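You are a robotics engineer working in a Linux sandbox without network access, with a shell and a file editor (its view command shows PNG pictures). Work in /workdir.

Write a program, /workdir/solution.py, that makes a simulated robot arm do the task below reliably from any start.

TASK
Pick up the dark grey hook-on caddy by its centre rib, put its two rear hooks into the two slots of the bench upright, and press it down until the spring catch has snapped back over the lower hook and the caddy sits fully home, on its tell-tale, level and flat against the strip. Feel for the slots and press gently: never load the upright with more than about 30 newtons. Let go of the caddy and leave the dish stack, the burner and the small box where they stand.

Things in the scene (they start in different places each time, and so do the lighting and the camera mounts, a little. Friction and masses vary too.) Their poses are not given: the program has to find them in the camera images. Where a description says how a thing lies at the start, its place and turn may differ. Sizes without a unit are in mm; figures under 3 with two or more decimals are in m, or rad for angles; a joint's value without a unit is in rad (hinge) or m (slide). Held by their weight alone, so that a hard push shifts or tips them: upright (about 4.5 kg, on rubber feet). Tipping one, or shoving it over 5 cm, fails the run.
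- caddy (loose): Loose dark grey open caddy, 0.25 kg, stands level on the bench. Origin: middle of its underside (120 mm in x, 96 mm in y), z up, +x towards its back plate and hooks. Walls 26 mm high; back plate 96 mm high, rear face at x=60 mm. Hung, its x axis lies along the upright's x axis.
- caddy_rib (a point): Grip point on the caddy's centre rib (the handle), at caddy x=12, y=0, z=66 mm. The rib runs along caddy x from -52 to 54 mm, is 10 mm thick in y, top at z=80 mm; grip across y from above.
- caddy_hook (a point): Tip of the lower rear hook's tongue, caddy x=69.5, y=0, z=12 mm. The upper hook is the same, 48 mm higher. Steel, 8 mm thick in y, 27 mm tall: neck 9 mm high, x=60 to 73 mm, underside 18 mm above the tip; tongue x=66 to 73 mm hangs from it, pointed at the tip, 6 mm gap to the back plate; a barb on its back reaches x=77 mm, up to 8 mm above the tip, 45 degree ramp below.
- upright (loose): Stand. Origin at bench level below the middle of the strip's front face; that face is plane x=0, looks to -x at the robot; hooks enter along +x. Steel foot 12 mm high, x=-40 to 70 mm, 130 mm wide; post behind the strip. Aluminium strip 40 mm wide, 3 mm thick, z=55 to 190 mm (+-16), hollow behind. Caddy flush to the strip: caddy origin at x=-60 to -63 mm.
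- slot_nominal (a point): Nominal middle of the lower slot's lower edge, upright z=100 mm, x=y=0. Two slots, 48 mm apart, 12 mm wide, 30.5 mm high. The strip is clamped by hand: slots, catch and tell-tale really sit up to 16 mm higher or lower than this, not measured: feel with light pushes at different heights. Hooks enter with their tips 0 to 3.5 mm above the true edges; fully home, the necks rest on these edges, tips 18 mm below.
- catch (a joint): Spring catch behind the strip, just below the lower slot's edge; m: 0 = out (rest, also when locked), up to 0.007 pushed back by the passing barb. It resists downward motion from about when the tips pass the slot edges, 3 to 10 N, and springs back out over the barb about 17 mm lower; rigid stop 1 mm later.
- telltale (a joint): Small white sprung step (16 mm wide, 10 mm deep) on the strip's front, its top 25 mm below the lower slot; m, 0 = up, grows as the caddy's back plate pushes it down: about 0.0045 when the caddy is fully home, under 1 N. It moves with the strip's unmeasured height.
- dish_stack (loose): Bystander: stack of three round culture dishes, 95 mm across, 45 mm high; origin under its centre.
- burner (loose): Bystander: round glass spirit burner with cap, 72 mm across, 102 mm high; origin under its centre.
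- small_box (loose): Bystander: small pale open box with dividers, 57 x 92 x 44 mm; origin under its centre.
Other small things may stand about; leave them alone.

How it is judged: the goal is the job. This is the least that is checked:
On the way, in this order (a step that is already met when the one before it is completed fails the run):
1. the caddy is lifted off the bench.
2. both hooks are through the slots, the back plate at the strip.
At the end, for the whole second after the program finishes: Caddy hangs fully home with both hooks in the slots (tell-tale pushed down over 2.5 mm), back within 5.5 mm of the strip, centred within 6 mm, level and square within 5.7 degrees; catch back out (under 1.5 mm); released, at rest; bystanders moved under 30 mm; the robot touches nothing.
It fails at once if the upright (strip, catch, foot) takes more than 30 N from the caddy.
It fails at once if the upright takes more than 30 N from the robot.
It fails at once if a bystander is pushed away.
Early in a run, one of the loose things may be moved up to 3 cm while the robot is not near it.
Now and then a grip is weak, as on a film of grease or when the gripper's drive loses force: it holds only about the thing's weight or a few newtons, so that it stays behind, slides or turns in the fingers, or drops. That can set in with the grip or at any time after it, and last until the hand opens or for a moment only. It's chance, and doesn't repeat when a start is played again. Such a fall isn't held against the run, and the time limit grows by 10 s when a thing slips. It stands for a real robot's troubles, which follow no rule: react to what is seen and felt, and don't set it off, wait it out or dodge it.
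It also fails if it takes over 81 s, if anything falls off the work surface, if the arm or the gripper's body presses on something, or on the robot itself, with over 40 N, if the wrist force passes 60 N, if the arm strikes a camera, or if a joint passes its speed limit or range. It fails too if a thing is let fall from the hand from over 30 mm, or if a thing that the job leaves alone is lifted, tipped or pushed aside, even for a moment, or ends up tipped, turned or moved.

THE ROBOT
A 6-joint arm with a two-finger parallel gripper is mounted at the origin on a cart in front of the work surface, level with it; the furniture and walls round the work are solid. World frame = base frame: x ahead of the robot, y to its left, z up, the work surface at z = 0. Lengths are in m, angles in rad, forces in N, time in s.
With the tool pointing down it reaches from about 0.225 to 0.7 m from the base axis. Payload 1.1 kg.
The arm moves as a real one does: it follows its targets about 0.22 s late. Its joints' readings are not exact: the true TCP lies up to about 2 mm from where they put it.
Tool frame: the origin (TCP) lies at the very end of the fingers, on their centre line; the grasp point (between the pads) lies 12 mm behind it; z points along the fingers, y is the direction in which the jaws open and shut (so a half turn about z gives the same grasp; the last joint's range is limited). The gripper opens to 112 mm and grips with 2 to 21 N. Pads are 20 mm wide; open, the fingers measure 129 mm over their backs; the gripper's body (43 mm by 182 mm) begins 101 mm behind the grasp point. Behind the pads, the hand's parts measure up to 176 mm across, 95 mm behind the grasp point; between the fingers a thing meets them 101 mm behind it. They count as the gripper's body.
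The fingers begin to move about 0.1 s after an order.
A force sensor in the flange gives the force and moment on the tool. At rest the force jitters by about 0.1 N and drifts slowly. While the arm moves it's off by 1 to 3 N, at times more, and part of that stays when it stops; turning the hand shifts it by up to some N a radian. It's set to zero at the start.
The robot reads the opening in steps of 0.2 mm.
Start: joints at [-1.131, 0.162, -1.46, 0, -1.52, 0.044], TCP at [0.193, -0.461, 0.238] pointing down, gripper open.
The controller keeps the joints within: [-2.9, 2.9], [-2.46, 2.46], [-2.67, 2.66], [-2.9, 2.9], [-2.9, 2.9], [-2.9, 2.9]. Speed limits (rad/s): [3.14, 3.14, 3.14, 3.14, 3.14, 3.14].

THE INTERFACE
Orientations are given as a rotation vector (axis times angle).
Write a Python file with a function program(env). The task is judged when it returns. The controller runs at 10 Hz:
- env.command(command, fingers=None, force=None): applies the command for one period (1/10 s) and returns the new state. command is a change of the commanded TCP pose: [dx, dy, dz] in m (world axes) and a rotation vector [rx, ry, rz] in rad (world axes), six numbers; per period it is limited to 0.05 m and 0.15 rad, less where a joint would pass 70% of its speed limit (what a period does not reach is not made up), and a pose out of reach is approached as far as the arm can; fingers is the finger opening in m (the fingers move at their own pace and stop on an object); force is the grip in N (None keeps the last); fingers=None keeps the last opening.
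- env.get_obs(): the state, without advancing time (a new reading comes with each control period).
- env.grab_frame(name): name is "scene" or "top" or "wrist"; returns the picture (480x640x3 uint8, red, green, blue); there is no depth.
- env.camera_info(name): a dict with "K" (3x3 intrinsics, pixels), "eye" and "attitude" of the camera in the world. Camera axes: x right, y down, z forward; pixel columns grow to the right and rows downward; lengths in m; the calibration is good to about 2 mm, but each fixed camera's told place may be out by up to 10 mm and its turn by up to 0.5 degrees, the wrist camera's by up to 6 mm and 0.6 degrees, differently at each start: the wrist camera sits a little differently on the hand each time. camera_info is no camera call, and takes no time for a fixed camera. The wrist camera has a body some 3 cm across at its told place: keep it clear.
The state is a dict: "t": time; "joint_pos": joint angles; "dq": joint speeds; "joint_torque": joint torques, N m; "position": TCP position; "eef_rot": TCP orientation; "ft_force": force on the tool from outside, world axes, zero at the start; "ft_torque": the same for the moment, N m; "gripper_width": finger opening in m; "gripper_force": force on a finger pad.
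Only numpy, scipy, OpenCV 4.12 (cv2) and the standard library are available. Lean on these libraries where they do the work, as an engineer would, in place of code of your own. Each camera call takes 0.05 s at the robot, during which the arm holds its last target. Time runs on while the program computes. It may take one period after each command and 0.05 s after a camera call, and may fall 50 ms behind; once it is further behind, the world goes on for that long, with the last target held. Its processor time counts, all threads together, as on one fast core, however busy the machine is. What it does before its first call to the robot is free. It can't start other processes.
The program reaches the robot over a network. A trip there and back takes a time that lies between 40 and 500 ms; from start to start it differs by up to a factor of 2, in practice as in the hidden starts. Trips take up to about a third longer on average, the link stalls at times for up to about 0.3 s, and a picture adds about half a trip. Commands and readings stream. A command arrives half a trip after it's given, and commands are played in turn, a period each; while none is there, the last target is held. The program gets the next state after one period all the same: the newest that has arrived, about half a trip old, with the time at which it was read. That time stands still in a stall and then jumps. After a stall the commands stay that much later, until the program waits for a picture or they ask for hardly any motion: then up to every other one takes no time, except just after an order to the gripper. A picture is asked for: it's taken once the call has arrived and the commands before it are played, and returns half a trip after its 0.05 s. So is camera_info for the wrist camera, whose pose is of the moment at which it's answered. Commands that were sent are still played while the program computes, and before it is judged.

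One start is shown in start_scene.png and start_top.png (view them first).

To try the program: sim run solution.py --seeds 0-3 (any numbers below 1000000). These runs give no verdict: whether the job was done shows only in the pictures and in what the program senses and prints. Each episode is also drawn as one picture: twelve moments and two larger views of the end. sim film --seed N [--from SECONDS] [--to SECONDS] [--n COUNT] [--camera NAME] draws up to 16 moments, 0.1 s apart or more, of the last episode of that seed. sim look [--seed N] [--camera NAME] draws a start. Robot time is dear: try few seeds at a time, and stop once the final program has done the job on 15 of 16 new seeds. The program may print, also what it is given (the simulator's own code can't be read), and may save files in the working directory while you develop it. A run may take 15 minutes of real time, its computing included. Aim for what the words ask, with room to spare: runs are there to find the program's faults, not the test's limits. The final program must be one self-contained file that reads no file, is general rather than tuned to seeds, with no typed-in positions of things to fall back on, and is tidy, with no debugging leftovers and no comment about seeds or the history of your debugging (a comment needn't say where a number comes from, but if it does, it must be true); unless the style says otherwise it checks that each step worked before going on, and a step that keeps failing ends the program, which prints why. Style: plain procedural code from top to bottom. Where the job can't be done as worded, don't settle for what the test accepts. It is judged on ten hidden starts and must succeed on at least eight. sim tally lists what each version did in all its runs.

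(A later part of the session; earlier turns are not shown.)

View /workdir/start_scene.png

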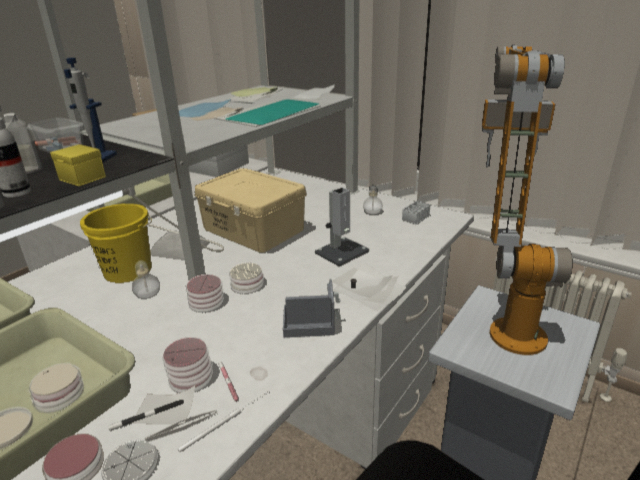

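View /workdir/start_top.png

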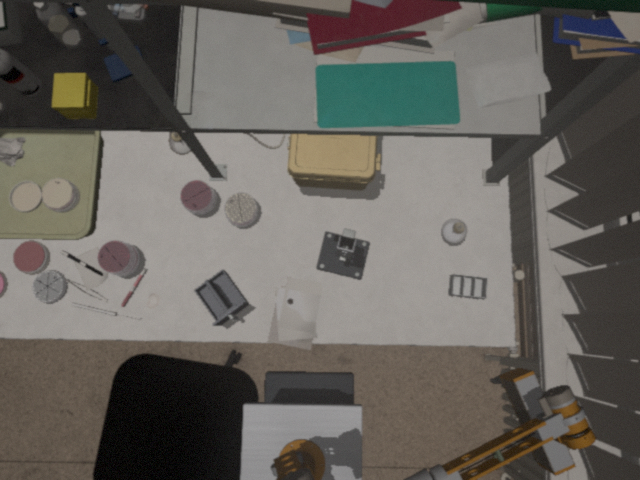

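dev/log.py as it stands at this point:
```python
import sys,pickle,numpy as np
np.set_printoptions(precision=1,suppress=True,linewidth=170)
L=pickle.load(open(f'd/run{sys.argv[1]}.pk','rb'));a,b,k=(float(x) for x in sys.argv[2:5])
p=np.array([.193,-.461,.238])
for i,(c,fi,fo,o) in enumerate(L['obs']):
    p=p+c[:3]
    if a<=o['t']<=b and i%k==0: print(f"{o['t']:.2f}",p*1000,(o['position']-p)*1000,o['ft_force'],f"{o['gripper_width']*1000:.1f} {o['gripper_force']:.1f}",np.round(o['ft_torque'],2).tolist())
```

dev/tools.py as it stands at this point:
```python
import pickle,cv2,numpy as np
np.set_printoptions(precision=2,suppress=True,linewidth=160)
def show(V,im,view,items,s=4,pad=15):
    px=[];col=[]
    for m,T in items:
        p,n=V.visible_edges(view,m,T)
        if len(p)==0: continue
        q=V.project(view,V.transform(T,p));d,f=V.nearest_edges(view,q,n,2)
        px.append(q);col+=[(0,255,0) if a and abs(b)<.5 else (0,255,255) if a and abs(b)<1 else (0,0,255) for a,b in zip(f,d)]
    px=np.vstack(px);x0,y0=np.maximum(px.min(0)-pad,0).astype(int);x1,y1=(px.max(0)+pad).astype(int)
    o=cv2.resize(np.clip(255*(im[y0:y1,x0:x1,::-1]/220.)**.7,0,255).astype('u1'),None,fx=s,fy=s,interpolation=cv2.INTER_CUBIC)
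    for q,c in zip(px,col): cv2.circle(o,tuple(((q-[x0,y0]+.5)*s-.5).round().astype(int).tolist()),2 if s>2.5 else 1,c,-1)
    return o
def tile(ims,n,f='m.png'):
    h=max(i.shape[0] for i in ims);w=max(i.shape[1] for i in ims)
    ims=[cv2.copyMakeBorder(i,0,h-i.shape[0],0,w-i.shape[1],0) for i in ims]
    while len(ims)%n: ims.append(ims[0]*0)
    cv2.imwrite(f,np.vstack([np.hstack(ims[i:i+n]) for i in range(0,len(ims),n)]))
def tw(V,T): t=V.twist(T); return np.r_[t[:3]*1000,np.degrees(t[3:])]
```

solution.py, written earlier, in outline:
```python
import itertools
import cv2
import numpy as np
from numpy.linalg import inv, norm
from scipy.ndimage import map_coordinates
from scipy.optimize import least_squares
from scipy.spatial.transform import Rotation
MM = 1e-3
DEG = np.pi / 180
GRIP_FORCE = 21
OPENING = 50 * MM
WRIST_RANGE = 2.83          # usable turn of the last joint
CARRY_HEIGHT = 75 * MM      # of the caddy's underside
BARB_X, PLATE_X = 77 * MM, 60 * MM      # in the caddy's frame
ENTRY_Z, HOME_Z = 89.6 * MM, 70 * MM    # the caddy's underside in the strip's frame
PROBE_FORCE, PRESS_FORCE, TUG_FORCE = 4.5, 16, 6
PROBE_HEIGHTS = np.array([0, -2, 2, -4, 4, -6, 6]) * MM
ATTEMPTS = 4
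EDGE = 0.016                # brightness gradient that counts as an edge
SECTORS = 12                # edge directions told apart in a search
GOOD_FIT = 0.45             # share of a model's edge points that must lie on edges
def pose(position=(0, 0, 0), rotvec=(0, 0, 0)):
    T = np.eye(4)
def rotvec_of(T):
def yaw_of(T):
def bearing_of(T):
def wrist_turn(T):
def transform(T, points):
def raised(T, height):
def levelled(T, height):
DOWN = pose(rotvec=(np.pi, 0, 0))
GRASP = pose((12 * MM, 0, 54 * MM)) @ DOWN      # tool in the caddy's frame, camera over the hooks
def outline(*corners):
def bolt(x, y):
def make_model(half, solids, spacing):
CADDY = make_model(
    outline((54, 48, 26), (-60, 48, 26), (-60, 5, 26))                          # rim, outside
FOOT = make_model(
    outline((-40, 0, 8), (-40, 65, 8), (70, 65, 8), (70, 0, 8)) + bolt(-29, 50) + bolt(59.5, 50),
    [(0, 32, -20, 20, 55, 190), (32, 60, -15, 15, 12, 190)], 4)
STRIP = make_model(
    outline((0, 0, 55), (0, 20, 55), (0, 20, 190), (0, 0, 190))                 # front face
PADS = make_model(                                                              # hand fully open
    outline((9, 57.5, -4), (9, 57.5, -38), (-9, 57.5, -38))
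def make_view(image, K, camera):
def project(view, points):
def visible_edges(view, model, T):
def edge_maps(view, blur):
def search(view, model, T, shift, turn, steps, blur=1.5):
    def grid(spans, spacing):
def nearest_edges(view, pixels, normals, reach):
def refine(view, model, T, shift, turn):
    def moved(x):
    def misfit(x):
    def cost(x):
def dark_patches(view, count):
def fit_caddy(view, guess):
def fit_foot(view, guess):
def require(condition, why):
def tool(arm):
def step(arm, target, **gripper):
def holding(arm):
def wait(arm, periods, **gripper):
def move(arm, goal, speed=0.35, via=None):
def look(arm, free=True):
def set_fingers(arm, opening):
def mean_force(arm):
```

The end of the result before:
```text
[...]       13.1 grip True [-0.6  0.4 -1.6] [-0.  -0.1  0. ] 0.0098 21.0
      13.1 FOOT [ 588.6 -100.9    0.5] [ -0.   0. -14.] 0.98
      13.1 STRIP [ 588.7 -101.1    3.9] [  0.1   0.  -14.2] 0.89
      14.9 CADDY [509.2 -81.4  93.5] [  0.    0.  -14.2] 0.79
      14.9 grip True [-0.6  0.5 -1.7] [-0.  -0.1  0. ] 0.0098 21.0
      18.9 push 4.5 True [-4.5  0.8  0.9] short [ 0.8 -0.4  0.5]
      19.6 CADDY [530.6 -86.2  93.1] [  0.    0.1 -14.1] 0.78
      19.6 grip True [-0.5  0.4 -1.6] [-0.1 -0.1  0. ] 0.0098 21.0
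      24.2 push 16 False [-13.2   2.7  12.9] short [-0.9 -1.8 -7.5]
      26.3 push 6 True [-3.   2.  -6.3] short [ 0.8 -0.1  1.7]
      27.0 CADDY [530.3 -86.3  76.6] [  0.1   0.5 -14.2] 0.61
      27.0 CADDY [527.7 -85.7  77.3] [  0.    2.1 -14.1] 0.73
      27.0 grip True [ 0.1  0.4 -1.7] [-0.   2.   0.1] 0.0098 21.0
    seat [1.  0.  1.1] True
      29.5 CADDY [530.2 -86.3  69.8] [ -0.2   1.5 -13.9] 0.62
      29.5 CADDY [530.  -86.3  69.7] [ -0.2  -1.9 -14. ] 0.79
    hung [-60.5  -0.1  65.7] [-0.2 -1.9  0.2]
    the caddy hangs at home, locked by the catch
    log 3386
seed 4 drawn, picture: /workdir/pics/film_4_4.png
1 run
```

```bash
cd /workdir; python3 dev/log.py 3386 15 29 1 | cut -c1-100
cat > dev/ov.py <<'E'
import sys;sys.path[:0]=['.','dev']
import solution as V;from tools import *
L=pickle.load(open(f'd/run{sys.argv[1]}.pk','rb'));out=[]
for k in sys.argv[3:]:
    i,n,P,C,T,q=L['fits'][int(k)];im=L['frames'][i][1];v=V.make_view(im,np.eye(3),C);v['P']=P
    out.append(show(V,im,v,[(getattr(V,n),T)],float(sys.argv[2]),pad=40))
tile(out,min(3,len(out)))
E
python3 dev/ov.py 3386 2.6 -4 -3 -1
```

View /workdir/m.png

View /workdir/pics/film_4_4.png

```text
15.12 [522.  -84.4 148.7] [-1.5 -0.3  0.5] [ 3.  -1.6 -3.2] 9.8 21.0 [-0.05, -0.08, 0.03]
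15.22 [522.9 -84.4 148.7] [-2.2 -0.3  0.4] [ 2.8 -1.3 -3.3] 9.8 21.0 [-0.04, -0.07, 0.03]
15.33 [522.9 -84.4 148.7] [-1.5 -0.4  0.4] [ 3.2 -1.7 -3.4] 9.8 21.0 [-0.04, -0.07, 0.02]
15.43 [522.9 -84.4 148.7] [-0.9 -0.5  0.4] [ 2.6 -1.3 -2.7] 9.8 21.0 [-0.03, -0.06, 0.02]
15.53 [522.9 -84.4 148.7] [-0.5 -0.5  0.4] [ 2.8 -1.4 -3.2] 9.8 21.0 [-0.03, -0.07, 0.03]
15.62 [523.7 -84.6 148.7] [-1.1 -0.3  0.4] [ 2.6 -1.1 -3.1] 9.8 21.0 [-0.03, -0.06, 0.03]
15.73 [524.4 -84.8 148.7] [-1.6 -0.2  0.4] [ 2.8 -1.3 -3.1] 9.8 21.0 [-0.03, -0.05, 0.02]
15.82 [525.2 -85.  148.7] [-1.8 -0.1  0.5] [ 2.4 -1.3 -2.8] 9.8 21.0 [-0.03, -0.04, 0.03]
15.93 [525.9 -85.2 148.7] [-1.9  0.1  0.5] [ 2.9 -1.6 -2.8] 9.8 21.0 [-0.02, -0.06, 0.03]
15.98 [526.7 -85.4 148.7] [-2.3  0.2  0.5] [ 2.6 -1.2 -3.2] 9.8 21.0 [-0.03, -0.05, 0.02]
16.12 [527.4 -85.6 148.7] [-2.1  0.3  0.4] [ 2.6 -1.  -3.5] 9.8 21.0 [-0.02, -0.06, 0.02]
16.23 [528.2 -85.8 148.7] [-2.2  0.4  0.4] [ 2.1 -0.9 -3.1] 9.8 21.0 [-0.03, -0.05, 0.02]
16.33 [528.9 -86.  148.7] [-2.2  0.5  0.4] [ 2.4 -1.8 -3.3] 9.8 21.0 [-0.05, -0.05, 0.03]
16.43 [529.7 -86.2 148.7] [-2.2  0.6  0.4] [ 2.3 -1.4 -2.9] 9.8 21.0 [-0.04, -0.05, 0.03]
16.53 [530.5 -86.3 148.7] [-2.3  0.7  0.4] [ 2.8 -1.2 -3.1] 9.8 21.0 [-0.02, -0.06, 0.02]
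16.63 [531.2 -86.5 148.7] [-2.3  0.6  0.4] [ 3.  -1.  -3.1] 9.8 21.0 [-0.02, -0.06, 0.02]
16.73 [532.  -86.7 148.7] [-2.4  0.5  0.4] [ 2.9 -1.3 -3.4] 9.8 21.0 [-0.03, -0.06, 0.02]
16.82 [532.7 -86.9 148.7] [-2.4  0.4  0.4] [ 2.6 -1.3 -3.1] 9.8 21.0 [-0.03, -0.05, 0.03]
16.93 [533.5 -87.1 148.7] [-2.4  0.3  0.4] [ 2.6 -1.4 -3. ] 9.8 21.0 [-0.02, -0.03, 0.03]
17.02 [534.2 -87.3 148.7] [-2.5  0.3  0.4] [ 2.3 -1.1 -3.2] 9.8 21.0 [-0.03, -0.04, 0.02]
17.12 [535.  -87.5 148.7] [-2.5  0.2  0.4] [ 2.3 -1.  -3.2] 9.8 21.0 [-0.02, -0.04, 0.02]
17.23 [535.7 -87.7 148.7] [-2.5  0.2  0.4] [ 2.6 -1.5 -3.4] 9.8 21.0 [-0.03, -0.04, 0.03]
17.33 [536.5 -87.9 148.7] [-2.4  0.2  0.4] [ 2.6 -0.9 -3.4] 9.8 21.0 [-0.02, -0.05, 0.03]
17.43 [537.2 -88.1 148.7] [-2.5  0.2  0.4] [ 2.8 -1.1 -3.4] 9.8 21.0 [-0.01, -0.06, 0.02]
17.52 [538.  -88.3 148.7] [-2.4  0.2  0.4] [ 2.9 -0.7 -3.5] 9.8 21.0 [-0.01, -0.05, 0.02]
17.63 [538.8 -88.4 148.7] [-2.4  0.2  0.4] [ 2.9 -1.2 -3.2] 9.8 21.0 [-0.02, -0.04, 0.02]
17.73 [539.5 -88.6 148.7] [-2.4  0.2  0.4] [ 3.2 -1.  -3.2] 9.8 21.0 [-0.02, -0.05, 0.03]
17.83 [540.3 -88.8 148.7] [-2.4  0.2  0.4] [ 2.9 -1.1 -3. ] 9.8 21.0 [-0.02, -0.04, 0.02]
17.93 [541.  -89.  148.7] [-2.4  0.2  0.4] [ 2.8 -0.9 -3.3] 9.8 21.0 [-0.02, -0.04, 0.02]
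18.02 [541.8 -89.2 148.7] [-2.4  0.2  0.4] [ 2.8 -1.5 -3.2] 9.8 21.0 [-0.03, -0.04, 0.03]
18.13 [542.5 -89.4 148.7] [-2.4  0.2  0.4] [ 3.  -1.3 -3.2] 9.8 21.0 [-0.03, -0.04, 0.03]
18.23 [543.3 -89.6 148.7] [-2.4  0.2  0.4] [ 3.1 -1.2 -3.3] 9.8 21.0 [-0.03, -0.05, 0.04]
18.32 [543.3 -89.6 148.7] [-1.9  0.1  0.5] [ 2.4 -1.4 -3.1] 9.8 21.0 [-0.03, 0.05, 0.03]
18.43 [543.3 -89.6 148.7] [-1.8  0.1  0.3] [ 1.7 -1.1 -2.9] 9.8 21.0 [0.03, 0.25, 0.03]
18.53 [543.3 -89.6 148.7] [-1.7  0.1  0. ] [ 1.  -1.2 -2.5] 9.8 21.0 [0.05, 0.41, 0.03]
18.63 [543.3 -89.6 148.7] [-1.7  0.2 -0. ] [-0.2 -0.9 -2.4] 9.8 21.0 [0.06, 0.52, 0.04]
18.73 [543.3 -89.6 148.7] [-1.7  0.2 -0.1] [-0.7 -0.8 -2.6] 9.8 21.0 [0.08, 0.62, 0.03]
18.82 [543.3 -89.6 148.7] [-1.6  0.2 -0. ] [-1.  -0.9 -2.7] 9.8 21.0 [0.1, 0.68, 0.02]
18.93 [543.3 -89.6 148.7] [-1.6  0.2 -0. ] [-1.6 -0.7 -2.2] 9.8 21.0 [0.11, 0.77, 0.03]
19.03 [542.8 -89.5 148.7] [-1.1  0.  -0. ] [-2.2 -0.8 -1.8] 9.8 21.0 [0.14, 0.91, 0.05]
19.12 [542.3 -89.3 148.7] [-0.6 -0.1 -0. ] [-2.4 -0.7 -2.1] 9.8 21.0 [0.13, 0.97, 0.03]
19.23 [542.3 -89.3 148.7] [-0.6 -0.1 -0. ] [-2.4 -0.5 -2. ] 9.8 21.0 [0.14, 0.98, 0.03]
19.32 [542.3 -89.3 148.7] [-0.6 -0.1 -0. ] [-2.8 -0.8 -1.8] 9.8 21.0 [0.14, 1.01, 0.03]
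19.43 [542.3 -89.3 148.7] [-0.6 -0.1 -0. ] [-2.3 -0.6 -2. ] 9.8 21.0 [0.14, 1.03, 0.03]
19.52 [542.3 -89.3 148.7] [-0.6 -0.1 -0. ] [-2.8 -0.7 -2. ] 9.8 21.0 [0.15, 1.03, 0.03]
19.62 [542.3 -89.3 148.7] [-0.6 -0.1 -0. ] [-2.6 -0.6 -1.8] 9.8 21.0 [0.15, 1.03, 0.03]
19.88 [542.3 -89.3 147.9] [-0.6 -0.1  0.8] [-2.7 -0.7 -1.7] 9.8 21.0 [0.15, 1.04, 0.03]
19.98 [542.3 -89.3 147.2] [-0.6 -0.1  1.5] [-2.9 -0.3 -2. ] 9.8 21.0 [0.16, 1.09, 0.03]
20.08 [542.3 -89.3 146.4] [-0.6 -0.1  2.3] [-3.3 -0.5 -2.1] 9.8 21.0 [0.16, 1.19, 0.03]
20.18 [542.3 -89.3 145.6] [-0.6 -0.1  3. ] [-3.7 -0.4 -1.8] 9.8 21.0 [0.19, 1.31, 0.03]
20.28 [542.3 -89.3 144.8] [-0.5  0.   3.6] [-4.2 -0.3 -1.4] 9.8 21.0 [0.22, 1.41, 0.03]
20.38 [542.3 -89.3 144. ] [-0.5  0.3  3.9] [-4.1 -0.4 -1.9] 9.8 21.0 [0.21, 1.42, 0.02]
20.48 [542.3 -89.3 143.2] [-0.4  0.5  4.2] [-3.8  0.3 -1.5] 9.8 21.0 [0.23, 1.42, 0.03]
20.57 [542.3 -89.3 142.5] [-0.3  0.7  4.4] [-4.  -0.1 -1.1] 9.8 21.0 [0.22, 1.44, 0.02]
20.68 [542.3 -89.3 141.7] [-0.3  1.   4.5] [-4.3 -0.  -1.3] 9.8 21.0 [0.22, 1.44, 0.02]
20.78 [542.3 -89.3 140.9] [-0.2  1.4  4.4] [-4.2 -0.3 -1.5] 9.8 21.0 [0.21, 1.44, 0.03]
20.88 [542.3 -89.3 140.1] [-0.2  1.5  4.6] [-4.1 -0.2 -0.9] 9.8 21.0 [0.21, 1.47, 0.03]
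20.98 [542.3 -89.3 139.3] [-0.2  1.5  4.7] [-4.9 -0.3 -0.6] 9.8 21.0 [0.22, 1.49, 0.03]
21.07 [542.3 -89.3 138.5] [-0.2  1.5  5.3] [-5.3  0.2  0.6] 9.8 21.0 [0.24, 1.63, 0.02]
21.18 [542.3 -89.3 137.7] [-0.1  1.5  6. ] [-6.   0.1  2.5] 9.8 21.0 [0.26, 1.77, 0.02]
21.27 [542.3 -89.3 137. ] [-0.1  1.5  6.6] [-6.8  0.4  3.6] 9.8 21.0 [0.28, 1.89, 0.02]
21.38 [542.3 -89.3 136.2] [-0.2  1.5  7.3] [-7.1  0.6  4.7] 9.8 21.0 [0.33, 2.02, 0.03]
21.48 [542.3 -89.3 135.4] [-0.1  1.5  7.8] [-7.5  1.   5.3] 9.8 21.0 [0.35, 2.1, 0.03]
21.57 [542.3 -89.3 134.6] [-0.2  1.5  7.7] [-7.2  0.5  4.3] 9.8 21.0 [0.35, 2.02, 0.02]
21.68 [542.3 -89.3 133.8] [-0.2  1.5  7.9] [-7.   0.9  4.9] 9.8 21.0 [0.35, 2.04, 0.01]
21.78 [542.3 -89.3 133. ] [-0.2  1.5  8.1] [-7.2  0.9  5.3] 9.8 21.0 [0.36, 2.07, 0.03]
21.88 [542.3 -89.3 132.2] [-0.2  1.5  8.3] [-7.7  0.6  5.7] 9.8 21.0 [0.37, 2.1, 0.03]
21.98 [542.3 -89.3 131.5] [-0.2  1.6  8.5] [-7.3  0.8  5.7] 9.8 21.0 [0.37, 2.11, 0.02]
22.08 [542.3 -89.3 130.7] [-0.1  1.5  7.4] [-5.9  0.2  2.1] 9.8 21.0 [0.28, 1.86, 0.03]
22.18 [542.3 -89.3 129.9] [-0.2  1.6  5. ] [-3.8  0.4 -1.6] 9.8 21.0 [0.23, 1.48, 0.01]
22.27 [542.3 -89.3 129.1] [-0.2  1.6  4.5] [-3.5  0.3 -2.1] 9.8 21.0 [0.24, 1.44, 0.01]
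22.38 [542.3 -89.3 128.3] [-0.4  1.6  3.4] [-2.4 -0.2 -3.8] 9.8 21.0 [0.22, 1.35, 0.01]
22.48 [542.3 -89.3 127.5] [-0.4  1.6  2.6] [-2.9 -0.1 -4.1] 9.8 21.0 [0.22, 1.23, 0.03]
22.58 [542.3 -89.3 126.7] [-0.4  1.6  3.2] [-3.5 -0.3 -2.5] 9.8 21.0 [0.22, 1.3, 0.02]
22.68 [542.3 -89.3 126. ] [-0.3  1.6  3.8] [-4.   0.  -1.9] 9.8 21.0 [0.23, 1.35, 0.02]
22.77 [542.3 -89.3 125.2] [-0.2  1.6  4.4] [-4.6  0.5 -0.8] 9.8 21.0 [0.23, 1.4, 0.02]
22.88 [542.3 -89.3 124.4] [-0.2  1.6  4.8] [-4.6 -0.2 -0.8] 9.8 21.0 [0.22, 1.42, 0.02]
22.98 [542.3 -89.3 123.6] [-0.2  1.6  4.9] [-4.6 -0.  -0.7] 9.8 21.0 [0.22, 1.42, 0.03]
23.07 [542.3 -89.3 122.8] [-0.1  1.6  5.3] [-5.5  0.3  0.9] 9.8 21.0 [0.24, 1.5, 0.03]
23.18 [542.3 -89.3 122. ] [-0.1  1.5  6. ] [-6.   0.3  1.9] 9.8 21.0 [0.24, 1.57, 0.03]
23.27 [542.3 -89.3 121.2] [0.  1.5 6.7] [-6.8  0.4  3.4] 9.8 21.0 [0.26, 1.67, 0.03]
23.38 [542.3 -89.3 120.5] [0.1 1.5 7.3] [-7.9  0.5  4.8] 9.8 21.0 [0.26, 1.78, 0.03]
23.48 [542.3 -89.3 119.7] [0.1 1.5 8.1] [-8.6  0.6  6.4] 9.8 21.0 [0.3, 1.92, 0.03]
23.58 [542.3 -89.3 119.7] [0.1 1.5 8.1] [-9.2  0.7  7.9] 9.8 21.0 [0.35, 2.09, 0.03]
23.68 [542.3 -89.3 119.7] [0.1 1.5 8. ] [-9.8  0.9  8.5] 9.8 21.0 [0.38, 2.19, 0.03]
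23.78 [542.3 -89.3 119.7] [0.1 1.5 8. ] [-10.1   1.3   9.1] 9.8 21.0 [0.4, 2.27, 0.03]
23.88 [542.3 -89.3 119.7] [0.1 1.5 8. ] [-10.3   1.2   9.6] 9.8 21.0 [0.41, 2.3, 0.03]
23.98 [542.3 -89.3 119.7] [0.1 1.5 8. ] [-10.2   1.2   9.6] 9.8 21.0 [0.41, 2.31, 0.03]
24.07 [542.3 -89.3 119.7] [0.1 1.5 8. ] [-10.4   1.1   9.8] 9.8 21.0 [0.41, 2.32, 0.03]
24.18 [542.3 -89.3 119.7] [0.1 1.5 8. ] [-10.4   1.3   9.7] 9.8 21.0 [0.42, 2.33, 0.03]
24.27 [542.3 -89.3 123.4] [0.1 1.5 4.2] [-10.3   1.3   9.9] 9.8 21.0 [0.42, 2.32, 0.03]
24.38 [542.3 -89.3 127.2] [0.1 1.5 0.5] [-10.4   1.4   9.9] 9.8 21.0 [0.42, 2.33, 0.03]
24.48 [542.3 -89.3 127.2] [0.1 1.5 0.5] [-8.4  0.9  8.4] 9.8 21.0 [0.36, 1.96, 0.03]
24.58 [542.3 -89.3 127.2] [0.  1.5 0.5] [-6.5  0.5  4.6] 9.8 21.0 [0.25, 1.44, 0.02]
24.68 [542.3 -89.3 127.2] [-0.   1.5  0.6] [-4.9  0.5  2.8] 9.8 21.0 [0.21, 1.22, 0.03]
24.77 [542.3 -89.3 127.2] [-0.1  1.5  0.7] [-4.1  0.3  2.1] 9.8 21.0 [0.21, 1.14, 0.03]
24.88 [542.3 -89.3 128. ] [-0.1  1.5 -0. ] [-3.9 -0.   1.4] 9.8 21.0 [0.2, 1.1, 0.02]
24.98 [542.3 -89.3 128.8] [-0.2  1.5 -0.8] [-3.6  0.   1. ] 9.8 21.0 [0.21, 1.08, 0.02]
25.07 [542.3 -89.3 129.5] [-0.2  1.6 -1.5] [-3.  -0.1  0.5] 9.8 21.0 [0.19, 1.03, 0.03]
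25.18 [542.3 -89.3 130.3] [-0.3  1.6 -2.1] [-2.4 -0.1 -0.6] 9.8 21.0 [0.19, 0.96, 0.03]
25.28 [542.3 -89.3 131.1] [-0.4  1.6 -2.8] [-1.8  0.1 -1.8] 9.8 21.0 [0.19, 0.91, 0.02]
25.38 [542.3 -89.3 131.9] [-0.5  1.6 -3.4] [-1.5 -0.5 -2.5] 9.8 21.0 [0.19, 0.85, 0.03]
25.48 [542.3 -89.3 132.7] [-0.6  1.5 -3.8] [-1.  -0.1 -3.3] 9.8 21.0 [0.28, 0.82, 0.03]
25.58 [542.3 -89.3 133.4] [-0.8  1.1 -4. ] [-1.   0.6 -3.3] 9.8 21.0 [0.33, 0.86, 0.03]
25.68 [542.3 -89.3 134.2] [-0.9  0.8 -4. ] [-0.4  0.8 -4.5] 9.8 21.0 [0.4, 0.86, 0.06]
25.77 [542.3 -89.3 134.2] [-1.   0.7 -3.7] [ 0.4  0.6 -5.9] 9.8 21.0 [0.46, 0.78, 0.08]
25.88 [542.3 -89.3 134.2] [-1.1  0.6 -3.3] [ 1.3  0.6 -7.9] 9.8 21.0 [0.45, 0.62, 0.07]
25.98 [542.3 -89.3 134.2] [-1.3  0.3 -2.8] [ 0.8  0.6 -8. ] 9.8 21.0 [0.38, 0.67, 0.06]
26.08 [542.3 -89.3 134.2] [-1.6 -0.1 -1.6] [-0.3  0.7 -7.3] 9.8 21.0 [0.37, 0.9, 0.06]
26.18 [542.3 -89.3 134.2] [-1.6 -0.1 -1.3] [-0.   0.5 -8.5] 9.8 21.0 [0.4, 0.86, 0.07]
26.27 [542.3 -89.3 134.2] [-1.6 -0.1 -1.3] [-0.1  0.6 -9.4] 9.8 21.0 [0.39, 0.88, 0.07]
26.38 [542.3 -89.3 130.7] [-1.6 -0.1  2.3] [ -0.5   0.8 -10.2] 9.8 21.0 [0.39, 0.91, 0.08]
26.48 [542.3 -89.3 127.2] [-1.5 -0.2  5.8] [-1.   0.9 -9.8] 9.8 21.0 [0.41, 1.01, 0.07]
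26.58 [542.3 -89.3 127.2] [-1.4 -0.2  5.8] [-3.4  1.2 -8.3] 9.8 21.0 [0.5, 1.57, 0.06]
26.68 [542.3 -89.3 127.2] [-1.3 -0.2  5.7] [-5.6  1.7 -7.1] 9.8 21.0 [0.56, 1.93, 0.06]
26.77 [542.3 -89.3 127.2] [-1.2 -0.2  5.5] [-6.6  1.8 -5.9] 9.8 21.0 [0.57, 2.02, 0.06]
26.88 [542.3 -89.3 127.2] [-1.1 -0.2  5.3] [-7.3  1.7 -5.2] 9.8 21.0 [0.59, 2.07, 0.06]
26.98 [542.3 -89.3 127.2] [-1.1 -0.2  5.3] [-7.3  2.  -5.3] 9.8 21.0 [0.58, 2.09, 0.06]
27.57 [542.3 -89.3 127.2] [-1.1 -0.2  5.2] [-7.3  2.1 -4.9] 9.8 21.0 [0.58, 2.11, 0.06]
27.68 [542.3 -89.3 127.2] [10.3 -3.   8.8] [10.8 -3.1 -1.3] 12.7 0.0 [-0.17, -0.82, 0.02]
27.78 [542.3 -89.3 127.2] [ 8.6 -4.3 11.6] [ 3.  -1.1 -0.2] 25.5 0.0 [-0.02, -0.08, 0.03]
27.88 [542.3 -89.3 127.2] [ 7.2 -4.9 10.7] [ 3.2 -1.3  0.2] 37.7 0.0 [-0.03, -0.1, 0.03]
27.98 [542.3 -89.3 127.2] [ 3.8 -4.4  7.9] [ 3.1 -1.1  0.2] 48.2 0.0 [-0.04, -0.09, 0.03]
28.08 [542.  -89.3 128.9] [ 2.  -3.2  3.3] [ 2.3 -1.4 -0.1] 49.9 0.0 [-0.03, -0.05, 0.03]
28.18 [541.3 -89.1 132.2] [ 1.7 -2.3 -1.7] [ 2.8 -1.3  0.1] 50.1 0.0 [-0.03, -0.1, 0.03]
28.28 [540.4 -88.9 137.2] [ 1.9 -1.6 -6.9] [ 3.3 -1.7  0.1] 50.1 0.0 [-0.04, -0.11, 0.03]
28.38 [539.1 -88.5 143.9] [  2.2  -1.3 -13.6] [ 3.4 -1.8  0.3] 50.1 0.0 [-0.05, -0.09, 0.03]
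28.48 [537.5 -88.1 152.2] [  2.7  -1.1 -20.2] [ 3.5 -1.3 -0.5] 50.1 0.0 [-0.04, -0.12, 0.03]
28.57 [535.8 -87.7 160.5] [  2.4  -1.  -22.6] [ 2.5 -1.1 -0.3] 50.1 0.0 [-0.04, -0.08, 0.02]
28.68 [534.6 -87.4 167.2] [  3.2  -1.1 -20.2] [ 3.1 -2.  -0.1] 50.1 0.0 [-0.04, -0.12, 0.03]
28.77 [533.6 -87.1 172.2] [  3.2  -1.1 -17.4] [ 3.1 -1.2 -0.8] 50.1 0.0 [-0.03, -0.1, 0.03]
28.88 [532.9 -87.  175.5] [  2.6  -1.  -13.2] [ 3.  -1.2  0.1] 50.1 0.0 [-0.04, -0.09, 0.03]
28.98 [532.6 -86.9 177.2] [ 1.9 -0.8 -8.9] [ 2.5 -1.1 -0.5] 50.1 0.0 [-0.02, -0.09, 0.02]
```

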